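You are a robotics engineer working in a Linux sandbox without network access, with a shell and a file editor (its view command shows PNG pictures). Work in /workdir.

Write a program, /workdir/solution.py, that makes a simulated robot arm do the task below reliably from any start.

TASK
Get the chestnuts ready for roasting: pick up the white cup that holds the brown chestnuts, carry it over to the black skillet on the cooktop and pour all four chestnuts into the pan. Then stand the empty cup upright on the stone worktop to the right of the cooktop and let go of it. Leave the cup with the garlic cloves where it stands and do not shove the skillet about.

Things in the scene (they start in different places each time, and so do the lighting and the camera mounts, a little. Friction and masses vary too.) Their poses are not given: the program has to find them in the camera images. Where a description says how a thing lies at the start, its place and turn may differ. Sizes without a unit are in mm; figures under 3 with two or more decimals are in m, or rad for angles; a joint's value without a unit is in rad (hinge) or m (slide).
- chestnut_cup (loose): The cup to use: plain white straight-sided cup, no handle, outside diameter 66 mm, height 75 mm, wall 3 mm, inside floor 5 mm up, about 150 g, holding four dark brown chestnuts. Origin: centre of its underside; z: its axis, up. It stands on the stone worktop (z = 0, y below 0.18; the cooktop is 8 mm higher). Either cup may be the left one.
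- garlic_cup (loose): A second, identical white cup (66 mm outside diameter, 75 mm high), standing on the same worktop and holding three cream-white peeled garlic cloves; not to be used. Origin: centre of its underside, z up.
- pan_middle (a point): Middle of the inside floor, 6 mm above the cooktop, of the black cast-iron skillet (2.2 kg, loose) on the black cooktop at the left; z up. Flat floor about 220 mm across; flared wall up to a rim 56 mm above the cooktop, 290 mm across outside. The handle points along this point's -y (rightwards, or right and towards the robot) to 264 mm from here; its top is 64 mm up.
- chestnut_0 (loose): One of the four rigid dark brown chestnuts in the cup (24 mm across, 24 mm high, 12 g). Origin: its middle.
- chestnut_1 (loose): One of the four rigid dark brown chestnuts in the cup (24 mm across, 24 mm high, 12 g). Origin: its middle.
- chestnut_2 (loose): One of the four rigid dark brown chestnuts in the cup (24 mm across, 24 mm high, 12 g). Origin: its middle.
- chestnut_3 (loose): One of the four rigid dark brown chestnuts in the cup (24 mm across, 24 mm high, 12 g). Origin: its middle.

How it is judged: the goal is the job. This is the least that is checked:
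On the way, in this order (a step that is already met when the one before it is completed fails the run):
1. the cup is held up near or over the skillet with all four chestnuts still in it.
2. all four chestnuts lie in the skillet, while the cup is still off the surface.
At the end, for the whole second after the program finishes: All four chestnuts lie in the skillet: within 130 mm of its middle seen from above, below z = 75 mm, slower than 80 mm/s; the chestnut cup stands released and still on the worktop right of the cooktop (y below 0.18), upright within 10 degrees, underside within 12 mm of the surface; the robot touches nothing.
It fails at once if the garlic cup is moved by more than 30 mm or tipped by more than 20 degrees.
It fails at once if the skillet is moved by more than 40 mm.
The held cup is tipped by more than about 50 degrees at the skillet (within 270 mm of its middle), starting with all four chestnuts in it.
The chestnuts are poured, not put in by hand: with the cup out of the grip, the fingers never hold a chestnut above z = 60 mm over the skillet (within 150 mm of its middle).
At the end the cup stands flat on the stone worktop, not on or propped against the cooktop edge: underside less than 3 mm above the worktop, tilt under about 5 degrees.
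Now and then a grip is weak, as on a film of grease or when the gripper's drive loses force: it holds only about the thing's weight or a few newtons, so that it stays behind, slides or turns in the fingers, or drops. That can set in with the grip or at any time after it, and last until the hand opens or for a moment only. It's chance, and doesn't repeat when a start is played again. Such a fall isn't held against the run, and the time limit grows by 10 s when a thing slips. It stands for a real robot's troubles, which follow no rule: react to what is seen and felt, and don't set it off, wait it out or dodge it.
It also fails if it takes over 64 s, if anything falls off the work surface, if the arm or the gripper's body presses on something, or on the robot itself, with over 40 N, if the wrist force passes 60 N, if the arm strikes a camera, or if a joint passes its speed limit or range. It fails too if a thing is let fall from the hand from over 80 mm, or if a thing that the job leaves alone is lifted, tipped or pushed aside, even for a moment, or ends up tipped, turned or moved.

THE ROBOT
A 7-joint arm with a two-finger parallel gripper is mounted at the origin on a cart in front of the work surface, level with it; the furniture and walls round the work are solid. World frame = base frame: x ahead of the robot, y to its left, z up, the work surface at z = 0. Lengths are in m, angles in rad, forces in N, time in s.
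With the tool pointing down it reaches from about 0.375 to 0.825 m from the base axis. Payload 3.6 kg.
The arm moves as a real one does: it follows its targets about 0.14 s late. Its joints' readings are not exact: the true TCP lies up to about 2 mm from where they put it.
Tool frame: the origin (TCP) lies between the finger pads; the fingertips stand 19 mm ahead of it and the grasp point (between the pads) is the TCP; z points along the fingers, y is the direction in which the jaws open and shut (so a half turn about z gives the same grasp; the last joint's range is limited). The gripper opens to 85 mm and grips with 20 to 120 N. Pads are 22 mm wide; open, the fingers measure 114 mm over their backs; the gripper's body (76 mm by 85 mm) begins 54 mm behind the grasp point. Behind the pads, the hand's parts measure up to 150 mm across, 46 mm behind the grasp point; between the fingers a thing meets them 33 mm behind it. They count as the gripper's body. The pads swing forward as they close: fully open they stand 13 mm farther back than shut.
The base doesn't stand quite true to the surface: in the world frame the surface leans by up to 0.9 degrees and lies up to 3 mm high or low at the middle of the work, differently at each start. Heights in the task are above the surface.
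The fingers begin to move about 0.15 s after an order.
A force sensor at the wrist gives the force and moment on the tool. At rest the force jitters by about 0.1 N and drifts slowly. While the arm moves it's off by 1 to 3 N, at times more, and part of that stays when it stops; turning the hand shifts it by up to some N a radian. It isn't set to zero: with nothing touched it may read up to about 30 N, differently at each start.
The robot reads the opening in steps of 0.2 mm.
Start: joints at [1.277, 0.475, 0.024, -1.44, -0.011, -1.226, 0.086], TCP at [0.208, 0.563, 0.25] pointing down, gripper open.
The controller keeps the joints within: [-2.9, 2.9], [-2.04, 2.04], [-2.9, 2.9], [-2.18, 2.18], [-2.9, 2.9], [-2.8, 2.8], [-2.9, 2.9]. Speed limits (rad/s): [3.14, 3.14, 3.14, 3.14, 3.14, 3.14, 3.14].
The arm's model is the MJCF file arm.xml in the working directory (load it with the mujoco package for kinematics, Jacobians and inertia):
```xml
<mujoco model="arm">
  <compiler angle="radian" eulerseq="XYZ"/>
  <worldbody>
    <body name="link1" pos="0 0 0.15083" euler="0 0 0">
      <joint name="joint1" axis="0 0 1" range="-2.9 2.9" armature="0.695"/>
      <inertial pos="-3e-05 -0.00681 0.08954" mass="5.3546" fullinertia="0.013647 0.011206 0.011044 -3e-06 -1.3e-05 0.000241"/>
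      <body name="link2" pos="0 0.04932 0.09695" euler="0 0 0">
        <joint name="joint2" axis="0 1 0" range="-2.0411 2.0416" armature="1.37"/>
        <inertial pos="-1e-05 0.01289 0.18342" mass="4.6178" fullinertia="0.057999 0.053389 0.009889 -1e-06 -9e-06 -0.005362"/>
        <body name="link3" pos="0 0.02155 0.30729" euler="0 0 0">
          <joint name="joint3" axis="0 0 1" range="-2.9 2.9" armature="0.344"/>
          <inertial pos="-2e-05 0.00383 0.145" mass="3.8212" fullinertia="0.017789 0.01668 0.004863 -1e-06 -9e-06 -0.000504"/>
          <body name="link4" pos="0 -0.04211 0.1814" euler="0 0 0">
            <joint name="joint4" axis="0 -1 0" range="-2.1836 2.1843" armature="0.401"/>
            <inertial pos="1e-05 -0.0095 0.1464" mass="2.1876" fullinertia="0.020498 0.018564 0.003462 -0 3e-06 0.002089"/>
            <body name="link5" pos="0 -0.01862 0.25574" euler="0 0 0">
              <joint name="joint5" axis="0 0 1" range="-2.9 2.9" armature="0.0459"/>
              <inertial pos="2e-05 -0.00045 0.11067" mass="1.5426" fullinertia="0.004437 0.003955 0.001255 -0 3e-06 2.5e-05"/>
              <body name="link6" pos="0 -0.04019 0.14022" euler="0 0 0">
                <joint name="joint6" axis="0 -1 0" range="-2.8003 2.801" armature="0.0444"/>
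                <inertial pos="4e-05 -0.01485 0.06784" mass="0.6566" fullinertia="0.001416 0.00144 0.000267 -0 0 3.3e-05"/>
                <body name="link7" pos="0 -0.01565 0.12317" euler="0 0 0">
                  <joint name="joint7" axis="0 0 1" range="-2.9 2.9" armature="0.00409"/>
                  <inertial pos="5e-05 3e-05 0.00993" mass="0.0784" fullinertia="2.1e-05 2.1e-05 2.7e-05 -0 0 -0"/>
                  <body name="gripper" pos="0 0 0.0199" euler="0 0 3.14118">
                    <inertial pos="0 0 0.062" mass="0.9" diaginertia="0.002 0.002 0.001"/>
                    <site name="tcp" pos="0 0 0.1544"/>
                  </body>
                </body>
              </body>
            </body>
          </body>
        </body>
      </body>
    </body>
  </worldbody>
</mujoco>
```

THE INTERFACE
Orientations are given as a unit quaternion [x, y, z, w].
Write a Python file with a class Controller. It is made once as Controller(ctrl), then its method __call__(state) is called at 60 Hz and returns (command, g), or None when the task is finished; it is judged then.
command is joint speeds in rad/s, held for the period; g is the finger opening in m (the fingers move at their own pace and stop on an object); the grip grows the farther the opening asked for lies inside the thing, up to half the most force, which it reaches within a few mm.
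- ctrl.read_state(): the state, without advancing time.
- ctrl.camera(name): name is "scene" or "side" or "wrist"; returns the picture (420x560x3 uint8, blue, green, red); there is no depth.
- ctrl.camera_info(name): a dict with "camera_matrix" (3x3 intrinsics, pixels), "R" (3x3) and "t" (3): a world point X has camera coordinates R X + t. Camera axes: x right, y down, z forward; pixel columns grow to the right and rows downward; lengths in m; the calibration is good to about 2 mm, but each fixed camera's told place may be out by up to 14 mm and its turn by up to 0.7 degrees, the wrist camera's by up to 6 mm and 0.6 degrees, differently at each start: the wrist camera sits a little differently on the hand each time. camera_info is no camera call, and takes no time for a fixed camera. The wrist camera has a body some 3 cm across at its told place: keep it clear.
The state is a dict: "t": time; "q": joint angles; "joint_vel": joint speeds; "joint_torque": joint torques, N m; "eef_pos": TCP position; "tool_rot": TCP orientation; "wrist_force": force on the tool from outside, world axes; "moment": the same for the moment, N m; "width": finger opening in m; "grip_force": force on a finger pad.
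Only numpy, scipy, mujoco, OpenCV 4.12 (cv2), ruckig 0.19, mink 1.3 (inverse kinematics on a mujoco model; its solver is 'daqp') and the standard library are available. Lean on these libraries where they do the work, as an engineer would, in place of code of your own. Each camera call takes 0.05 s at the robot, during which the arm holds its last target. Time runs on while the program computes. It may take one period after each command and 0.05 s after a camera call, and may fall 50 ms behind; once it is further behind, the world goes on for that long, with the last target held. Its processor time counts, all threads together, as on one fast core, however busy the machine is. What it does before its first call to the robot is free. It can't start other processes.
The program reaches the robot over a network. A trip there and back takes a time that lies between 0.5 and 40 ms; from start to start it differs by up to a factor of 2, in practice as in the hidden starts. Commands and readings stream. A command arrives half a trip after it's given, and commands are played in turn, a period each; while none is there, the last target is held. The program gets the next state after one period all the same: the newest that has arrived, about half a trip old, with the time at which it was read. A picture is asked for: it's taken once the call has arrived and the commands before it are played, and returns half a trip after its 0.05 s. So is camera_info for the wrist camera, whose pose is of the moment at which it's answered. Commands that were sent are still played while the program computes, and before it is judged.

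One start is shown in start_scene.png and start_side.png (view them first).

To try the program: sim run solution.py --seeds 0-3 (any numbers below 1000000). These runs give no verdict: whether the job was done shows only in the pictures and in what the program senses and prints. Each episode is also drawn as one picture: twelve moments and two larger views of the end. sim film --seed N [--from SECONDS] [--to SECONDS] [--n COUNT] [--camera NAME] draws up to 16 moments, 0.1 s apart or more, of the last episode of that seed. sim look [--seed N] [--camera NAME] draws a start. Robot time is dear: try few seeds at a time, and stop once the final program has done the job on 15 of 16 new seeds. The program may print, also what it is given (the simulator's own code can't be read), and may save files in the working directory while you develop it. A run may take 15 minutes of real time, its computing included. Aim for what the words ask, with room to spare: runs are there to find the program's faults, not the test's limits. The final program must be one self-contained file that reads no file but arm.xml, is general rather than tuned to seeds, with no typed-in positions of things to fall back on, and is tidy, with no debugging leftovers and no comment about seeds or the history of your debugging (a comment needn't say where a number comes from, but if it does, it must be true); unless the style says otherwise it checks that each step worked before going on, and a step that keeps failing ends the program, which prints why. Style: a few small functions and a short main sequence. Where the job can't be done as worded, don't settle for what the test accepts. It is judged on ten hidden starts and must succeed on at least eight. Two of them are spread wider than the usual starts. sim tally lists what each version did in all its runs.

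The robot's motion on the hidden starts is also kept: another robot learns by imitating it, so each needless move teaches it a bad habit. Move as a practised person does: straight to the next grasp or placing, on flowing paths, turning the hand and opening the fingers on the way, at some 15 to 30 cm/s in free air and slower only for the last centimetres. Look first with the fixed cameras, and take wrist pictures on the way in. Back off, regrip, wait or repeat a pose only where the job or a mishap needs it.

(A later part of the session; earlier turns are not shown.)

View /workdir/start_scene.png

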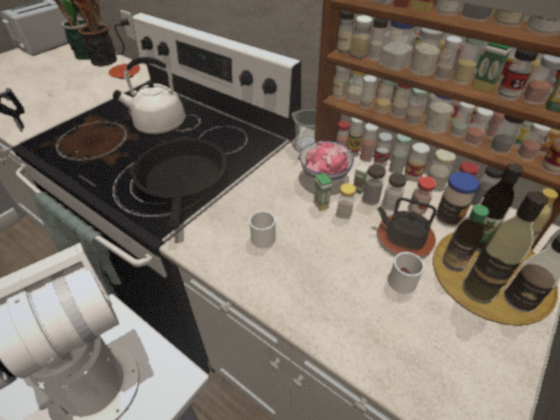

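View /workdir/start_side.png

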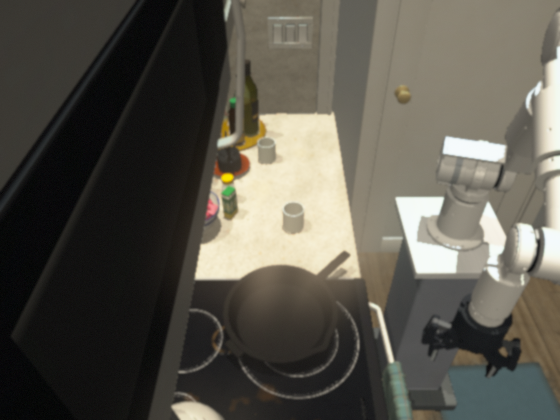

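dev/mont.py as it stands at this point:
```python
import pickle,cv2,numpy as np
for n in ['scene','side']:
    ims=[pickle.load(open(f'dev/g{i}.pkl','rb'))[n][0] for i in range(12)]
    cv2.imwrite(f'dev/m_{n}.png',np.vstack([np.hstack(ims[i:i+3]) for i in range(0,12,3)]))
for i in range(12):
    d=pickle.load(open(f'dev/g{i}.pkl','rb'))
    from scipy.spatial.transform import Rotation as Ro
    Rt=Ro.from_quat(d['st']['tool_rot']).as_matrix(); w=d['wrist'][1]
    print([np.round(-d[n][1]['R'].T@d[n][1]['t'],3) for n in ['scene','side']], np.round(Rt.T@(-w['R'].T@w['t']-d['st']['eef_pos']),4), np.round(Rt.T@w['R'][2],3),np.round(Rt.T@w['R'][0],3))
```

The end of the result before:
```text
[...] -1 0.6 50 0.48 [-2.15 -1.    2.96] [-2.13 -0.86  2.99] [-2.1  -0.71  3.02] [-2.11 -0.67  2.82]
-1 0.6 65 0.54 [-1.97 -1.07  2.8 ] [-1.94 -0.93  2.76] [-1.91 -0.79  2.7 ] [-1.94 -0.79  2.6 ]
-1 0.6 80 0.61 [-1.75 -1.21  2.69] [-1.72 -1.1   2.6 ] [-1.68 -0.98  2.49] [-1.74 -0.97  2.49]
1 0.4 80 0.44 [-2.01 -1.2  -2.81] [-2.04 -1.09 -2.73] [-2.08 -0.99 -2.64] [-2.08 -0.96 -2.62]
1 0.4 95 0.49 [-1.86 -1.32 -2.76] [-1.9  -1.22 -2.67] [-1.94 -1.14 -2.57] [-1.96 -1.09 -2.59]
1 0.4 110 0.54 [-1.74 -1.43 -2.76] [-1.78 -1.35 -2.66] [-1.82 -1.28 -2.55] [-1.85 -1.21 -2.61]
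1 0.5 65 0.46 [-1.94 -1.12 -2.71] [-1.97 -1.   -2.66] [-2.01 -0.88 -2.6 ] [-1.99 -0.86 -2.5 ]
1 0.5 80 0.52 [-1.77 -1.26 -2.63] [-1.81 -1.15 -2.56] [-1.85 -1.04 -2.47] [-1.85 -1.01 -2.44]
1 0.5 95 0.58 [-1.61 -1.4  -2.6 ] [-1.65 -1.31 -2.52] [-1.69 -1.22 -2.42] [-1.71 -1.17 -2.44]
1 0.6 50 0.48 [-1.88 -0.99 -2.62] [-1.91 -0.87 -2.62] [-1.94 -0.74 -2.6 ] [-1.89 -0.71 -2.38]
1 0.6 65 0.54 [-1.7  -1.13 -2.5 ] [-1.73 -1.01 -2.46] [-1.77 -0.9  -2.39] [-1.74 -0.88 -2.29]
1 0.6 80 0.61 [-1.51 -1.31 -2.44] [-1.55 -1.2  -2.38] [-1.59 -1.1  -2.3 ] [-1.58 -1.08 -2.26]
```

```bash
cd /workdir; cat > solution.py <<'E'
"""Pour the chestnuts from their cup into the skillet and stand the cup back on the worktop."""
import cv2
import mink
import mujoco
import numpy as np
import ruckig
from scipy.spatial.transform import Rotation

DT = 1 / 60
UP = np.array([0., 0., 1.])
CUP_R, CUP_H, CUP_WALL = 0.033, 0.075, 0.003
PAN_R, PAN_RIM_Z, PAN_FLOOR_Z, HANDLE_REACH, HANDLE_Z = 0.145, 0.064, 0.014, 0.264, 0.072
OPEN, SQUEEZE = 0.085, 0.056
GRIP_HEIGHT = 0.048
CARRY_HEIGHT = 0.105
WRIST_LENGTH = 0.297
X, Y, Z, YAW, PITCH, ROLL, SWIVEL = range(7)
HAND_BOXES = np.array([
    [0, 0, -0.009, 0.014, 0.060, 0.021],
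    [0, 0, -0.062, 0.020, 0.075, 0.032],
    [0, 0, -0.105, 0.040, 0.045, 0.051],
    [0, 0, -0.200, 0.048, 0.048, 0.045],
    [0, 0, -0.300, 0.070, 0.110, 0.060],
    [0.082, 0.013, -0.124, 0.025, 0.025, 0.025]])


class Failure(Exception):
    pass


def grid(*axes):
    return np.stack(np.meshgrid(*axes, indexing='ij'), -1)


def span(half, step):
    return np.arange(-half, half + step / 2, step)


def heading(angle):
    return np.stack([np.cos(angle), np.sin(angle), 0 * angle], -1)


def spokes(n):
    return heading(np.arange(n) * 2 * np.pi / n)


def wrap(angle):
    return (angle + np.pi) % (2 * np.pi) - np.pi


def bearing(point):
    return np.arctan2(point[Y], point[X])


def hand_rotation(pose):
    level = np.array([[0., 0, 1], [0, -1, 0], [1, 0, 0]])
    return Rotation.from_euler('ZYX', pose[..., YAW:SWIVEL]).as_matrix() @ level


class View:
    def __init__(self, image, K, R, t):
        self.image, self.K, self.R, self.t = image, K, R, t
        self.gray = np.log(cv2.cvtColor(image, cv2.COLOR_BGR2GRAY).astype(np.float32) + 12)

    def sample(self, points, image=None):
        image = self.gray if image is None else image
        u = points @ (self.K @ self.R).T + self.K @ self.t
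        uv = (u[..., :2] / u[..., 2:]).astype(np.float32).reshape(-1, points.shape[-2], 2)
        values = cv2.remap(image, uv, None, cv2.INTER_LINEAR, borderMode=cv2.BORDER_REPLICATE)
        return values.reshape(points.shape[:-1] + image.shape[2:])


def ring_scores(view, xs, ys, z, radius, gap, step):
    m = int((radius + gap) / step) + 2
    points = grid(*(np.arange(a - m * step, b + m * step, step) for a, b in (xs, ys)), [z])[:, :, 0]
    top = view.sample(points)

    def shifted(offset):
        i, j = np.round(offset[:2] / step).astype(int)
        return top[m + i:i - m, m + j:j - m]

    def lighter(u, by):
        return np.clip((shifted(u * radius) - shifted(u * (radius + by))) / 0.04, -1, 1)

    return points[m:-m, m:-m], np.array([(2 * lighter(u, -gap) + lighter(u, gap)) / 3 for u in spokes(32)])


def best(points, scores):
    return points.reshape(-1, points.shape[-1])[scores.argmax()]


def brownness(view, rim):
    disc = grid(span(0.027, 0.001), span(0.027, 0.001), [0]).reshape(1, -1, 3)
    disc = disc[:, np.linalg.norm(disc[0], axis=1) < 0.028]
    bgr = view.sample(rim + disc, view.image)[0] + 5.
    red = np.log(bgr[:, 2] / bgr[:, 1])
    return np.sort(red)[-15:].mean() - np.median(red)


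def find_cups(scene):
    points, rays = ring_scores(scene, (0.33, 0.66), (-0.52, 0.14), CUP_H, CUP_R - CUP_WALL / 2, 0.005, 0.002)
    scores = rays.mean(0) + rays.reshape(8, 4, *rays.shape[1:]).mean(1).min(0)
    first = best(points, scores)
    second = best(points, np.where(np.linalg.norm(points - first, axis=-1) > 2 * CUP_R, scores, -9))
    return sorted([first, second], key=lambda rim: -brownness(scene, rim))


def find_pan(views):
    maps = []
    for view in views:
        points, rays = ring_scores(view, (0.36, 0.70), (0.18, 0.60), PAN_RIM_Z, PAN_R - 0.011, 0.01, 0.003)
        lines = cv2.morphologyEx(view.gray, cv2.MORPH_TOPHAT, np.ones((7, 7), np.uint8)) > 0.35
        disc = cv2.getStructuringElement(cv2.MORPH_ELLIPSE, (77, 77)).astype(np.float32)
        marked = cv2.filter2D(view.sample(points, lines.astype(np.float32)), -1, disc / disc.sum())
        maps.append(rays.mean(0) - 8 * marked)
    both = sum(cv2.dilate(m, np.ones((15, 15), np.uint8)) + 0.01 * m for m in maps)
    near = np.abs(points - best(points, both)).max(-1) < 0.025
    return [best(points, np.where(near, m, -9)) for m in maps]


def find_handle(views, middles):
    angles = np.radians(np.arange(-200, -70, 2.))
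    along, across = heading(angles)[:, None], heading(angles + np.pi / 2)[:, None]
    score = 0
    for view, middle in zip(views, middles):
        bar = middle + along * np.linspace(0.16, 0.25, 16)[:, None]
        left, right = (view.sample(bar) - view.sample(bar + s * 0.018 * across) for s in (-1, 1))
        score += np.where(left * right > 0, np.minimum(np.minimum(abs(left), abs(right)), 0.15), 0).mean(1)
    return angles[score.argmax()]


def find_pads(view):
    edge = [([x, y, z], [np.sign(x), 0, 0]) for y in (-OPEN / 2, OPEN / 2) for x in (-0.011, 0.011)
            for z in np.linspace(-0.022, -0.002, 6)]
    edge += [([x, y, 0.006], [0, 0, 1]) for y in (-OPEN / 2, OPEN / 2) for x in span(0.006, 0.003)]
    points, outward = np.array(edge).transpose(1, 0, 2)
    shift = np.zeros(3)
    for half, step in ((0.008, 0.001), (0.0015, 0.0003)):
        shifts = shift + grid(*[span(half, step)] * 3).reshape(-1, 1, 3)
        steps = view.sample(shifts + points + 1.3 * step * outward) - view.sample(shifts + points - 1.3 * step * outward)
        shift = best(shifts, np.clip(steps, -0.6, 0.6).mean(1))
    return shift


def rim_scores(view, middles, rays, gap):
    radius = CUP_R - CUP_WALL / 2
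    inner, rim, outer = (view.sample(middles[:, None] + (radius + d) * rays) for d in (-gap, 0, gap))
    return (2 * np.clip((rim - inner) / 0.08, -1, 1) + np.clip((rim - outer) / 0.08, -1, 1)).mean(1) / 3


def refine_rim(view, guess):
    points, rays = ring_scores(view, *[(c - 0.05, c + 0.05) for c in guess[:2]], CUP_H, CUP_R - CUP_WALL / 2, 0.004, 0.0015)
    rim = best(points, rays.mean(0))
    eye = -view.R.T @ view.t
    steps = grid(span(0.002, 0.0005), span(0.002, 0.0005), span(0.012, 0.002)).reshape(-1, 3)
    sight = (eye - rim) / (eye - rim)[Z]
    middles = rim + steps * [1, 1, 0] + steps[:, Z:] * sight
    scores = rim_scores(view, middles, spokes(48), 0.002)
    print('rim', rim, best(middles, scores), rays.mean(0).max(), scores.max())
    return best(middles, scores)


class Arm:
    def __init__(self, ctrl):
        self.ctrl = ctrl
        model = mujoco.MjModel.from_xml_path('arm.xml')
        self.joints = mink.Configuration(model)
        self.hand_task = mink.FrameTask('tcp', 'site', 1.0, 0.3, lm_damping=1e-3)
        self.elbow_task = mink.PostureTask(model, cost=[0, 0, 0.02, 0, 0, 0, 0])
        self.limits = [mink.ConfigurationLimit(model, min_distance_from_limits=0.02),
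                       mink.VelocityLimit(model, {f'joint{i}': 2.5 for i in range(1, 8)})]
        self.moves, self.opening, self.state = [], OPEN, None

    def begin(self):
        s = self.state
        self.joints.update(s['q'])
        R = Rotation.from_quat(s['tool_rot']).as_matrix()
        self.pose = np.r_[s['eef_pos'], bearing(R[:, 0]), np.pi / 2, 0, s['q'][2]]
        self.goal = self.pose.copy()
        self.mount = self.ctrl.camera_info('wrist')
        self.mount = dict(camera_matrix=self.mount['camera_matrix'], R=self.mount['R'] @ R, t=self.mount['R'] @ s['eef_pos'] + self.mount['t'])

    def go(self, goal, speed=0.3, turn=1.5, ramp=0.45):
        change = goal - self.goal
        rate = 1 / max(np.linalg.norm(change[:3]) / speed, np.abs(change[3:]).max() / turn, 1e-3)
        request, profile = ruckig.InputParameter(1), ruckig.Trajectory(1)
        request.current_position, request.target_position = [0.], [1.]
        request.max_velocity, request.max_acceleration, request.max_jerk = [rate], [2 * rate / ramp], [4 * rate / ramp ** 2]
        ruckig.Ruckig(1).calculate(request, profile)
        self.moves.append([change, profile, 0.])
        self.goal = goal.copy()

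    def until(self, left=0.):
        while any(profile.duration - t > left for _, profile, t in self.moves):
            yield

    def wait(self, seconds):
        for _ in range(round(seconds / DT)):
            yield

    def command(self):
        for move in self.moves:
            move[2] += DT
        self.moves = [move for move in self.moves if move[2] < move[1].duration]
        self.pose = self.goal - sum(change * (1 - profile.at_time(t)[0][0]) for change, profile, t in self.moves)
        self.hand_task.set_target(mink.SE3.from_rotation_and_translation(
            mink.SO3.from_matrix(hand_rotation(self.pose)), self.pose[:3]))
        self.elbow_task.set_target(np.full(7, self.pose[SWIVEL]))
        speeds = mink.solve_ik(self.joints, [self.hand_task, self.elbow_task], DT, 'daqp', 1e-6, limits=self.limits)
        self.joints.integrate_inplace(speeds, DT)
        return speeds, self.opening

    def fixed_view(self, name):
        info = self.ctrl.camera_info(name)
        return View(self.ctrl.camera(name), info['camera_matrix'], info['R'], info['t'])

    def hand_view(self):
        return View(self.ctrl.camera('wrist'), self.mount['camera_matrix'], self.mount['R'], self.mount['t'])

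    def wrist_view(self):
        view = self.hand_view()
        s = self.ctrl.read_state()
        view.R = view.R @ Rotation.from_quat(s['tool_rot']).as_matrix().T
        view.t = view.t - view.R @ s['eef_pos']
        return view


def clearance(poses, points):
    local = (points - poses[:, None, :3]) @ hand_rotation(poses)
    outside = np.abs(local[:, :, None] - HAND_BOXES[:, :3]) - HAND_BOXES[:, 3:]
    return (np.linalg.norm(np.maximum(outside, 0), axis=-1) + np.minimum(outside.max(-1), 0)).min((1, 2))


def plan_grasp(rim, obstacles):
    turn, pitch = grid(np.radians(span(120, 5)), np.radians([28, 33, 38, 45])).reshape(-1, 2).T
    yaw = bearing(rim) + turn
    poses = np.c_[rim - (CUP_H - GRIP_HEIGHT) * UP + 0.002 * heading(yaw), yaw, pitch, 0 * yaw, np.where(turn < 0, -0.3, 0)]
    wrist = poses[:, :3] - WRIST_LENGTH * hand_rotation(poses)[:, :, 2]
    reach = np.linalg.norm(wrist[:, :2], axis=1) - np.where(turn < 0, 0.51, 0.46)
    ok = (reach > 0) & (wrist[:, X] < 0.56) & (abs(turn) > 0.8)
    poses, reach, wrist = poses[ok], reach[ok], wrist[ok]
    room = clearance(poses, obstacles)
    cost = 100 * np.maximum(0.03 - room, 0) + 3 * poses[:, PITCH] + 3 * abs(reach - 0.03) - 0.5 * wrist[:, Y]
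    print('room', room[cost.argmin()])
    return poses[cost.argmin()]


def job(arm):
    arm.begin()
    views = [arm.fixed_view('scene'), arm.fixed_view('side')]
    arm.mount['t'] = arm.mount['t'] + arm.mount['R'] @ find_pads(arm.hand_view())
    cup, garlic = find_cups(views[0])
    middles = find_pan(views)
    handle = find_handle(views, middles)
    pan = np.mean(middles, 0)
    print(cup, garlic, middles, np.degrees(handle))
    obstacles = np.vstack([garlic + CUP_R * spokes(12), pan + PAN_R * spokes(36),
                           pan + (HANDLE_Z - PAN_RIM_Z) * UP + np.outer(np.linspace(PAN_R, HANDLE_REACH, 6), heading(handle))])
    grasp = plan_grasp(cup, obstacles)
    print('grasp', grasp)
    side = np.sign(grasp[YAW] - bearing(grasp))
    yaw = grasp[YAW] - bearing(grasp) + bearing(arm.goal)
    arm.goal[ROLL], arm.goal[YAW] = yaw - arm.goal[YAW], yaw
    back = np.r_[0.085 * UP - 0.06 * heading(grasp[YAW]), np.zeros(4)]
    arm.go(grasp + back, turn=1.2)
    yield from arm.until(0.1)
    seen = refine_rim(arm.wrist_view(), cup)
    grasp[:3] += seen - cup
    pan = np.mean([middles[0] + (seen - cup) * [1, 1, 0], middles[1]], 0)
    arm.go(grasp, speed=0.15)
    yield from arm.until()
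    yield from arm.wait(0.3)
    arm.hand_view()
    arm.opening = SQUEEZE
    yield from arm.wait(0.7)
    arm.hand_view()
    above = grasp + np.r_[CARRY_HEIGHT * UP, np.zeros(4)]
    arm.go(above, speed=0.2)
    yield from arm.until(0.3)
    arm.hand_view()
    over = above.copy()
    over[:2], over[YAW] = pan[:2], bearing(pan) + side * 1.25
    arm.go(over)
    yield from arm.until()
    arm.hand_view()
    tipped = over.copy()
    tipped[Z], tipped[PITCH], tipped[ROLL] = 0.115, np.radians(18), side * np.radians(142)
    arm.go(tipped, turn=1.2)
    yield from arm.until()
    yield from arm.wait(0.5)
    arm.hand_view()
    arm.go(over, turn=2)
    yield from arm.until(0.5)
    arm.go(above)
    yield from arm.until(0.3)
    arm.hand_view()
    arm.go(grasp, speed=0.12)
    yield from arm.until()
    yield from arm.wait(0.2)
    arm.opening = OPEN
    yield from arm.wait(0.5)
    arm.go(grasp + back, speed=0.2)
    yield from arm.until()
    arm.fixed_view('scene'), arm.fixed_view('side')


class Controller:
    def __init__(self, ctrl):
        self.arm = Arm(ctrl)
        self.job = job(self.arm)

    def __call__(self, state):
        self.arm.state = state
        try:
            next(self.job)
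        except StopIteration:
            return None
        except Failure as reason:
            print('Giving up:', reason)
            return None
        return self.arm.command()
E
cat > dev/log.py <<'E'

# ---- development logger
import pickle as _pk, os as _os
np.set_printoptions(precision=4,suppress=True,linewidth=200)
_Base=Controller
class _Ctrl:
    def __init__(s,c,log): s.c,s.log=c,log
    def camera_info(s,n): return s.c.camera_info(n)
    def read_state(s): return s.c.read_state()
    def camera(s,n):
        a=s.c.read_state(); im=s.c.camera(n)
        s.log['pics'].append(dict(name=n,im=im,before=a,st=s.c.read_state(),info=None if n=='wrist' else s.c.camera_info(n),mount=dict(getattr(s.owner.arm,'mount',{}) or {})))
        return im
class Controller(_Base):
    def __init__(s,c):
        s.log=dict(pics=[],st=[],cmd=[],pose=[],qc=[]); w=_Ctrl(c,s.log); w.owner=s; super().__init__(w)
    def hook(s,st,r): return r
    def __call__(s,st):
        try: r=super().__call__(st)
        except Exception:
            import traceback; traceback.print_exc(); r=None
        if r is not None: r=s.hook(st,r)
        if r is None or st['t']>62:
            for n in('scene','side'): s.arm.ctrl.camera(n)
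            i=0
            while _os.path.exists(f'/workdir/dev/r{i}.pkl'): i+=1
            _pk.dump(s.log,open(f'/workdir/dev/r{i}.pkl','wb')); print('log',i); return None
        s.log['st'].append(st); s.log['cmd'].append(r); s.log['pose'].append(s.arm.pose.copy()); s.log['qc'].append(s.arm.joints.q.copy())
        return r
E
cat > dev/t4.py <<'E'
import sys,pickle,time; sys.path.insert(0,'.')
from solution import *
np.set_printoptions(precision=3,suppress=True,linewidth=200)
for i in range(12):
    d=pickle.load(open(f'dev/g{i}.pkl','rb'))
    V=[View(d[n][0],d[n][1]['camera_matrix'],d[n][1]['R'],d[n][1]['t']) for n in('scene','side')]
    t=time.time();cup,garlic=find_cups(V[0]);m=find_pan(V);handle=find_handle(V,m);pan=np.mean(m,0)
    obstacles = np.vstack([garlic + CUP_R * spokes(12), pan + PAN_R * spokes(36),
                           pan + (HANDLE_Z - PAN_RIM_Z) * UP + np.outer(np.linspace(PAN_R, HANDLE_REACH, 6), heading(handle))])
    print(i,cup,garlic,*m,np.degrees(handle).round(),np.degrees(plan_grasp(cup,obstacles)[3:5]),round(time.time()-t,2))
E
python dev/t4.py; cat solution.py dev/log.py > dev/run.py; sim run dev/run.py --seeds 0-1
```

```text
room 0.03486904608314451
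0 [ 0.496 -0.074  0.075] [ 0.514 -0.24   0.075] [0.501 0.309 0.064] [0.486 0.297 0.064] -140.0 [-93.486  28.   ] 0.12
room 0.12953167653499534
1 [ 0.452 -0.194  0.075] [ 0.514 -0.014  0.075] [0.543 0.279 0.064] [0.534 0.279 0.064] -158.0 [51.771 28.   ] 0.08
room 0.0413085182691743
2 [ 0.496 -0.22   0.075] [ 0.508 -0.104  0.075] [0.498 0.342 0.064] [0.513 0.342 0.064] -148.0 [41.08 28.  ] 0.06
room 0.034906570565303725
3 [ 0.554 -0.078  0.075] [ 0.478 -0.32   0.075] [0.492 0.306 0.064] [0.498 0.309 0.064] -166.0 [-78.014  28.   ] 0.11
room 0.053367779481469334
4 [ 0.442 -0.102  0.075] [ 0.518 -0.216  0.075] [0.501 0.342 0.064] [0.507 0.336 0.064] -148.0 [-107.995   28.   ] 0.06
room 0.030874513577719587
5 [0.436 0.002 0.075] [ 0.542 -0.286  0.075] [0.525 0.294 0.064] [0.531 0.288 0.064] -168.0 [95.263 28.   ] 0.06
room 0.0974975913206915
6 [ 0.556 -0.234  0.075] [ 0.48  -0.048  0.075] [0.501 0.333 0.064] [0.495 0.318 0.064] -134.0 [27.176 28.   ] 0.05
room 0.07243860998952714
7 [ 0.56  -0.266  0.075] [ 0.488 -0.104  0.075] [0.534 0.321 0.064] [0.534 0.315 0.064] -158.0 [24.592 28.   ] 0.05
room 0.03984120159330223
8 [ 0.554 -0.114  0.075] [ 0.486 -0.314  0.075] [0.54  0.3   0.064] [0.522 0.288 0.064] -138.0 [-81.628  28.   ] 0.05
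room 0.04750417968000076
9 [ 0.438 -0.348  0.075] [ 0.538 -0.032  0.075] [0.495 0.333 0.064] [0.498 0.339 0.064] -142.0 [-108.468   28.   ] 0.06
room 0.04049030790065741
10 [ 0.484 -0.06   0.075] [ 0.516 -0.26   0.075] [0.51  0.354 0.064] [0.492 0.342 0.064] -150.0 [-92.067  28.   ] 0.05
room 0.037873919846175136
11 [ 0.508 -0.014  0.075] [ 0.476 -0.336  0.075] [0.489 0.282 0.064] [0.528 0.3   0.064] -164.0 [68.421 28.   ] 0.05
seed 0: ran (17.82 s)
  peaks (forces smoothed over 0.04 s; joint_speed as a share of its limit): {'wrist_N': 6.29, 'joint_speed': 0.59}
  printed:
    [ 0.496 -0.074  0.075] [ 0.514 -0.24   0.075] [array([0.501, 0.309, 0.064]), array([0.486, 0.297, 0.064])] -140.0
    room 0.03486904608314451
    grasp [ 0.4959 -0.076   0.048  -1.6316  0.4887 -0.     -0.3   ]
    rim [ 0.494  -0.0835  0.075 ] [ 0.4945 -0.082   0.075 ] 0.91337824 0.9816892
    log 0
seed 1: ran (19.02 s)
  peaks (forces smoothed over 0.04 s; joint_speed as a share of its limit): {'wrist_N': 6.72, 'joint_speed': 0.59}
  printed:
    [ 0.452 -0.194  0.075] [ 0.514 -0.014  0.075] [array([0.543, 0.279, 0.064]), array([0.534, 0.279, 0.064])] -158.0
    room 0.12953167653499534
    grasp [ 0.4532 -0.1924  0.048   0.9036  0.4887  0.      0.    ]
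    rim [ 0.45   -0.1975  0.075 ] [ 0.4498 -0.199   0.077 ] 0.98817194 1.0
    log 1
seed 0 drawn, picture: /workdir/pics/film_14_0.png
seed 1 drawn, picture: /workdir/pics/film_14_1.png
2 run
```

```bash
cd /workdir; cat > dev/show.py <<'E'
import pickle,sys,cv2,numpy as np
ims=[]
for i in sys.argv[1:]:
    L=pickle.load(open(f'dev/r{i}.pkl','rb'))
    for p in L['pics'][3:]:
        im=p['im'].copy(); cv2.putText(im,f"{i} {p['st']['t']:.2f}",(5,20),0,.6,(0,0,255),2); ims.append(im)
n=4
while len(ims)%n: ims.append(ims[0]*0)
o=np.vstack([np.hstack(ims[i:i+n]) for i in range(0,len(ims),n)])
cv2.imwrite('dev/t.png',cv2.resize(o,None,fx=.8,fy=.8,interpolation=cv2.INTER_AREA))
E
cat > dev/tr.py <<'E'
import pickle,sys,numpy as np
np.set_printoptions(precision=3,suppress=True,linewidth=220)
L=pickle.load(open(f'dev/r{sys.argv[1]}.pkl','rb')); a,b,n=(map(float,sys.argv[2:5]) if len(sys.argv)>2 else (0,99,20))
f0=L['st'][0]['wrist_force']
for s,p,c in list(zip(L['st'],L['pose'],L['cmd']))[::int(n)]:
    if a<=s['t']<=b: print(f"{s['t']:.2f}",s['eef_pos'],((s['eef_pos']-p[:3])*1e3).round(1),p[3:6].round(2),f"w {s['width']*1e3:.1f} {c[1]*1e3:.0f} g {s['grip_force']:.1f}",(s['wrist_force']-f0).round(1),s['q'][[3,5,6]].round(2))
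print([(round(p['before']['t'],3),round(p['st']['t'],3)) for p in L['pics']])
E
python dev/show.py 0 1; python dev/tr.py 0 0 99 12
```

View /workdir/dev/t.png

View /workdir/pics/film_14_0.png

```text
0.00 [0.208 0.564 0.248] [-0.  0.  0.] [-0.26  1.57 -1.48] w 85.4 85 g 0.0 [0. 0. 0.] [-1.44 -1.22  0.08]
0.35 [0.209 0.564 0.248] [-3.3  9.1  2.2] [-0.28  1.55 -1.46] w 85.0 85 g 0.0 [-0.2  1.3  0.4] [-1.44 -1.22  0.09]
0.55 [0.216 0.547 0.246] [-17.3  33.7   7.7] [-0.38  1.48 -1.35] w 85.0 85 g 0.0 [-0.8  1.3 -0.9] [-1.49 -1.19  0.18]
0.75 [0.238 0.502 0.237] [-21.3  41.8   9.7] [-0.51  1.38 -1.22] w 85.0 85 g 0.0 [-1.2 -0.8  0.8] [-1.61 -1.14  0.42]
0.95 [0.264 0.45  0.227] [-22.   43.    9.9] [-0.63  1.28 -1.08] w 85.0 85 g 0.0 [ 0.1 -1.2 -0.7] [-1.72 -1.1   0.7 ]
1.15 [0.291 0.398 0.216] [-21.7  43.3   9.8] [-0.76  1.18 -0.95] w 85.0 85 g 0.0 [ 1.7 -0.7  0.1] [-1.82 -1.08  0.97]
1.35 [0.318 0.346 0.207] [-21.2  43.7  11.3] [-0.88  1.08 -0.81] w 85.0 85 g 0.0 [ 0.7 -0.4 -0.9] [-1.89 -1.07  1.24]
1.55 [0.345 0.294 0.197] [-20.5  44.8  11.7] [-1.    0.98 -0.68] w 85.0 85 g 0.0 [ 1.2 -0.8  0.7] [-1.94 -1.08  1.48]
1.75 [0.373 0.242 0.187] [-20.   45.2  11.4] [-1.13  0.89 -0.54] w 85.0 85 g 0.0 [ 1.  -1.1  0.2] [-1.98 -1.09  1.72]
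1.95 [0.4   0.189 0.176] [-19.4  45.4  11.2] [-1.25  0.79 -0.41] w 85.0 85 g 0.0 [ 2.4 -2.2  0.3] [-1.99 -1.11  1.93]
2.15 [0.425 0.135 0.164] [-20.5  43.7  10.3] [-1.38  0.69 -0.27] w 85.0 85 g 0.0 [-0.  -1.8  0.7] [-1.98 -1.13  2.13]
2.35 [0.452 0.082 0.154] [-20.1  44.2  10.4] [-1.5   0.59 -0.14] w 85.0 85 g 0.0 [ 0.5 -2.8  0.8] [-1.95 -1.16  2.3 ]
2.55 [0.479 0.031 0.144] [-15.5  36.1   8.8] [-1.61  0.51 -0.03] w 85.0 85 g 0.0 [ 0.3 -3.   1.3] [-1.88 -1.2   2.46]
2.80 [ 0.497 -0.012  0.136] [-2.   3.8  3.4] [-1.63  0.49 -0.  ] w 85.0 85 g 0.0 [ 0.6 -3.5  0.7] [-1.82 -1.24  2.56]
3.00 [ 0.499 -0.017  0.135] [0.4 5.2 9.2] [-1.63  0.49 -0.  ] w 85.0 85 g 0.0 [-0.4 -3.2  1.6] [-1.81 -1.25  2.57]
3.20 [ 0.501 -0.022  0.124] [ 2.8 16.9 19. ] [-1.63  0.49 -0.  ] w 85.0 85 g 0.0 [-0.5 -3.   1.9] [-1.82 -1.22  2.59]
3.40 [ 0.498 -0.042  0.102] [ 2.  15.  20.3] [-1.63  0.49 -0.  ] w 85.0 85 g 0.0 [-0.8 -3.   2.1] [-1.85 -1.16  2.62]
3.60 [ 0.497 -0.062  0.078] [ 1.7 12.8 19.4] [-1.63  0.49 -0.  ] w 85.0 85 g 0.0 [-0.8 -3.   0.7] [-1.88 -1.11  2.66]
3.80 [ 0.495 -0.079  0.059] [ 0.8  4.2 10.1] [-1.63  0.49 -0.  ] w 85.0 85 g 0.0 [-0.1 -3.2  1.6] [-1.89 -1.06  2.7 ]
4.00 [ 0.494 -0.087  0.052] [ 0.1 -3.2  3.8] [-1.63  0.49 -0.  ] w 85.0 85 g 0.0 [-0.6 -2.4  1.5] [-1.9  -1.04  2.71]
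4.20 [ 0.495 -0.084  0.051] [0.9 0.2 3.2] [-1.63  0.49 -0.  ] w 85.0 85 g 0.0 [-0.1 -2.8  1.9] [-1.9  -1.04  2.72]
4.45 [ 0.495 -0.083  0.051] [1.  0.7 3.1] [-1.63  0.49 -0.  ] w 83.5 56 g 0.0 [-0.2 -2.8  1.3] [-1.9  -1.04  2.72]
4.65 [ 0.495 -0.084  0.051] [1.1 0.4 3.4] [-1.63  0.49 -0.  ] w 65.4 56 g 66.0 [-0.6 -0.9  7.4] [-1.9  -1.04  2.71]
4.85 [ 0.495 -0.084  0.051] [1.  0.1 3.4] [-1.63  0.49 -0.  ] w 65.4 56 g 66.0 [-0.1 -1.1  6.8] [-1.9  -1.04  2.71]
5.10 [ 0.495 -0.084  0.051] [1.  0.1 3. ] [-1.63  0.49  0.  ] w 65.4 56 g 66.0 [-0.1 -1.   6.9] [-1.9  -1.04  2.71]
5.30 [ 0.495 -0.084  0.052] [  0.7  -0.1 -11.2] [-1.63  0.49  0.  ] w 65.4 56 g 66.3 [ 0.1 -2.4 -2. ] [-1.9  -1.04  2.71]
5.50 [ 0.495 -0.085  0.073] [  0.3  -0.8 -26.4] [-1.63  0.49  0.  ] w 65.4 56 g 66.3 [-0.9 -3.2 -1. ] [-1.91 -1.07  2.68]
5.70 [ 0.495 -0.085  0.111] [  0.6  -0.8 -25.9] [-1.63  0.49  0.  ] w 65.4 56 g 66.3 [ 0.  -2.9 -0.1] [-1.91 -1.12  2.63]
5.96 [ 0.493 -0.086  0.145] [-1.2 -9.5 -7.5] [-1.61  0.49  0.  ] w 65.4 56 g 66.3 [ 0.  -3.   0.2] [-1.91 -1.17  2.59]
6.16 [ 0.494 -0.071  0.155] [ -0.4 -39.6   1.8] [-1.5   0.49  0.  ] w 65.4 56 g 66.5 [-0.4 -3.2 -0.1] [-1.92 -1.18  2.58]
6.36 [ 0.494 -0.02   0.156] [  0.4 -49.    2.9] [-1.36  0.49  0.  ] w 65.4 56 g 66.5 [-0.2 -3.4 -0.4] [-1.94 -1.16  2.59]
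6.56 [0.495 0.041 0.156] [  0.9 -47.    2.9] [-1.21  0.49  0.  ] w 65.4 56 g 66.5 [-1.6 -4.4 -0.8] [-1.96 -1.15  2.6 ]
6.76 [0.494 0.103 0.156] [  0.2 -45.7   2.9] [-1.07  0.49  0.  ] w 65.4 56 g 66.5 [-0.1 -2.7 -0.2] [-1.96 -1.13  2.59]
6.96 [0.492 0.162 0.157] [ -0.7 -46.8   4.4] [-0.92  0.49  0.  ] w 65.4 56 g 66.5 [-0.2 -2.8  0.1] [-1.95 -1.12  2.58]
7.16 [0.492 0.222 0.158] [ -0.6 -45.1   4.9] [-0.78  0.49  0.  ] w 65.4 56 g 66.5 [ 1.  -0.9  1.2] [-1.93 -1.09  2.56]
7.36 [0.492 0.275 0.158] [ -0.6 -22.3   4.8] [-0.71  0.49  0.  ] w 65.4 56 g 66.5 [ 0.6 -1.1  0.1] [-1.9  -1.07  2.54]
7.61 [0.493 0.297 0.156] [-0.1 -2.1  3.4] [-0.7   0.49 -0.  ] w 65.4 56 g 66.5 [ 0.6 -1.8 -0.7] [-1.89 -1.06  2.54]
7.81 [0.493 0.298 0.156] [ 0.5 -1.2  3.9] [-0.7   0.48 -0.07] w 65.4 56 g 66.5 [ 0.9 -2.  -0.6] [-1.89 -1.06  2.52]
8.01 [0.493 0.299 0.153] [ 0.7 -0.1  4.9] [-0.7   0.47 -0.29] w 65.4 56 g 66.5 [ 0.4 -2.1 -0.6] [-1.89 -1.06  2.42]
8.21 [0.494 0.299 0.15 ] [1.  0.5 5.3] [-0.7   0.45 -0.53] w 65.4 56 g 66.5 [-0.2 -1.2  0.1] [-1.89 -1.06  2.22]
8.41 [0.494 0.3   0.147] [1.2 1.  5.5] [-0.7   0.43 -0.77] w 65.4 56 g 66.5 [ 0.9 -1.5 -0.5] [-1.89 -1.07  2.  ]
8.61 [0.494 0.3   0.143] [1.4 1.3 5.5] [-0.7   0.42 -1.01] w 65.4 56 g 66.6 [ 0.9 -1.7 -1.7] [-1.89 -1.08  1.78]
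8.81 [0.494 0.3   0.139] [1.4 1.4 5.5] [-0.7   0.4  -1.25] w 65.4 56 g 66.6 [ 1.2 -0.5 -1.8] [-1.89 -1.08  1.56]
9.01 [0.494 0.3   0.136] [1.4 1.4 5.5] [-0.7   0.38 -1.49] w 65.4 56 g 66.6 [ 0.8 -0.6 -1.2] [-1.89 -1.09  1.34]
9.21 [0.494 0.3   0.132] [1.3 1.2 5.4] [-0.7   0.37 -1.73] w 65.4 56 g 66.6 [ 0.2 -1.  -2.9] [-1.89 -1.1   1.11]
9.41 [0.494 0.3   0.128] [1.  0.8 5.2] [-0.7   0.35 -1.97] w 65.4 56 g 66.6 [ 0.1 -0.5 -1.7] [-1.89 -1.11  0.89]
9.61 [0.494 0.299 0.124] [0.8 0.1 5.1] [-0.7   0.33 -2.21] w 65.4 56 g 66.6 [ 1.3 -0.9 -2.3] [-1.89 -1.12  0.67]
9.81 [0.493 0.299 0.121] [0.7 0.1 4.6] [-0.7   0.32 -2.42] w 65.4 56 g 66.8 [ 0.1 -0.9 -2.9] [-1.88 -1.13  0.45]
10.01 [0.493 0.299 0.118] [0.7 0.1 2.9] [-0.7   0.31 -2.48] w 65.4 56 g 68.9 [-0.6 -0.3 -3.8] [-1.88 -1.13  0.29]
10.21 [0.493 0.299 0.118] [0.7 0.  2.6] [-0.7   0.31 -2.48] w 65.4 56 g 66.7 [-0.2 -0.7 -3.2] [-1.88 -1.14  0.25]
10.41 [0.493 0.299 0.118] [0.5 0.  2.8] [-0.7   0.31 -2.48] w 65.4 56 g 66.1 [-0.2 -0.9 -3. ] [-1.88 -1.14  0.24]
10.66 [0.493 0.299 0.118] [0.5 0.  2.9] [-0.7   0.31 -2.48] w 65.4 56 g 66.1 [ 0.2 -1.  -3. ] [-1.88 -1.14  0.24]
10.86 [0.493 0.299 0.118] [ 0.6 -0.1  1.5] [-0.7   0.32 -2.38] w 65.4 56 g 66.1 [-0.3 -0.8 -2.9] [-1.88 -1.14  0.26]
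11.06 [0.493 0.3   0.119] [ 0.5  0.8 -2.6] [-0.7   0.35 -2.03] w 65.4 56 g 66.1 [ 0.5 -0.4 -2.9] [-1.88 -1.13  0.42]
11.26 [0.493 0.301 0.125] [ 0.7  2.3 -3. ] [-0.7   0.37 -1.63] w 65.4 56 g 66.2 [-0.1 -1.1 -2.2] [-1.88 -1.12  0.75]
11.46 [0.493 0.301 0.131] [ 0.7  2.3 -3. ] [-0.7   0.4  -1.23] w 65.4 56 g 66.2 [ 1.4 -0.9 -2.6] [-1.88 -1.11  1.12]
11.66 [0.493 0.301 0.137] [ 0.7  2.2 -2.9] [-0.7   0.43 -0.83] w 65.4 56 g 66.2 [ 1.2 -1.2 -0.5] [-1.88 -1.09  1.49]
11.86 [0.493 0.301 0.143] [ 0.7  2.1 -3. ] [-0.7   0.46 -0.43] w 65.4 56 g 66.2 [ 0.2 -1.5 -0.2] [-1.88 -1.08  1.86]
12.06 [0.493 0.299 0.149] [ 0.5 15.1 -2.1] [-0.74  0.48 -0.09] w 65.4 56 g 66.3 [ 0.8 -0.3 -0.8] [-1.88 -1.07  2.22]
12.26 [0.494 0.274 0.153] [ 0.8 42.5  0.3] [-0.87  0.49 -0.  ] w 65.4 56 g 66.3 [0.2 0.2 0.1] [-1.9  -1.07  2.48]
12.46 [0.495 0.22  0.154] [ 1.5 48.1  1.1] [-1.01  0.49  0.  ] w 65.4 56 g 66.3 [-0.5 -1.5  0.9] [-1.92 -1.09  2.56]
12.66 [0.495 0.16  0.154] [ 1.9 48.2  1.2] [-1.16  0.49  0.  ] w 65.4 56 g 66.3 [ 0.4 -2.9  0.4] [-1.94 -1.12  2.58]
12.86 [0.496 0.099 0.154] [ 2.2 48.   1.2] [-1.3   0.49  0.  ] w 65.4 56 g 66.3 [-0.3 -2.7 -0.3] [-1.95 -1.13  2.59]
13.06 [0.496 0.039 0.154] [ 1.5 47.   1.2] [-1.45  0.49  0.  ] w 65.4 56 g 66.3 [ 0.4 -2.2  0.6] [-1.95 -1.15  2.6 ]
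13.26 [ 0.495 -0.022  0.156] [ 1.1 41.7  2.9] [-1.58  0.49 -0.  ] w 65.4 56 g 66.3 [-0.1 -2.3  0.2] [-1.94 -1.16  2.59]
13.51 [ 0.495 -0.074  0.156] [0.2 9.3 7.3] [-1.63  0.49 -0.  ] w 65.4 56 g 66.4 [-0.1 -2.2  0.2] [-1.91 -1.18  2.58]
13.71 [ 0.494 -0.086  0.148] [-0.4 -2.1 18.4] [-1.63  0.49 -0.  ] w 65.4 56 g 66.4 [-0.4 -3.   0.3] [-1.91 -1.17  2.59]
13.91 [ 0.495 -0.084  0.127] [ 1.  -0.1 21.1] [-1.63  0.49 -0.  ] w 65.4 56 g 66.4 [-0.5 -3.5  0.4] [-1.91 -1.14  2.62]
14.11 [ 0.496 -0.08   0.103] [ 1.7  3.6 20.8] [-1.63  0.49 -0.  ] w 65.4 56 g 66.4 [-0.4 -1.2  0.8] [-1.91 -1.11  2.65]
14.31 [ 0.495 -0.083  0.079] [ 0.5  1.  19.6] [-1.63  0.49 -0.  ] w 65.4 56 g 66.4 [-0.3 -2.3  0.4] [-1.91 -1.08  2.68]
14.51 [ 0.493 -0.085  0.058] [-0.9 -0.8  9.9] [-1.63  0.49 -0.  ] w 65.4 56 g 66.4 [-0.3 -2.7  0.4] [-1.9  -1.05  2.71]
14.71 [ 0.494 -0.085  0.052] [ 0.  -1.   3.8] [-1.63  0.49 -0.  ] w 65.4 56 g 66.4 [-0.8 -3.4  4.5] [-1.9  -1.04  2.71]
14.91 [ 0.494 -0.085  0.052] [ 0.1 -1.1  3.7] [-1.63  0.49 -0.  ] w 65.4 85 g 66.4 [-2.1 -3.4  7.6] [-1.9  -1.04  2.71]
15.11 [ 0.495 -0.085  0.051] [ 0.7 -0.6  2.8] [-1.63  0.49 -0.  ] w 79.9 85 g 0.0 [-0.4 -2.8  1.8] [-1.9  -1.04  2.71]
15.31 [ 0.495 -0.084  0.051] [ 0.7 -0.5  2.7] [-1.63  0.49 -0.  ] w 85.0 85 g 0.0 [-0.3 -2.8  1.9] [-1.9  -1.04  2.72]
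15.51 [ 0.495 -0.084  0.051] [ 0.6 -2.8 -0.7] [-1.63  0.49  0.  ] w 85.0 85 g 0.0 [-0.5 -3.   1.7] [-1.9  -1.04  2.72]
15.71 [ 0.494 -0.083  0.057] [ -1.5 -17.3 -17.1] [-1.63  0.49  0.  ] w 85.0 85 g 0.0 [ 0.4 -2.8  1.8] [-1.89 -1.06  2.7 ]
15.91 [ 0.496 -0.063  0.084] [ -0.7 -19.8 -22.2] [-1.63  0.49  0.  ] w 85.0 85 g 0.0 [ 0.3 -2.2  0.9] [-1.87 -1.12  2.66]
16.11 [ 0.498 -0.036  0.115] [  0.2  -9.8 -14.5] [-1.63  0.49  0.  ] w 85.0 85 g 0.0 [-0.6 -1.4  2.6] [-1.84 -1.19  2.61]
16.31 [ 0.498 -0.025  0.132] [ 0.3 -1.2 -0.5] [-1.63  0.49  0.  ] w 85.0 85 g 0.0 [-0.4 -3.1  2.1] [-1.83 -1.23  2.58]
[(0.0, 0.05), (0.05, 0.1), (0.1, 0.15), (2.7, 2.75), (4.233, 4.283), (4.983, 5.033), (5.717, 5.775), (7.508, 7.558), (10.575, 10.625), (13.258, 13.308), (16.325, 16.375), (16.375, 16.425), (16.425, 16.475), (16.475, 16.525)]
```

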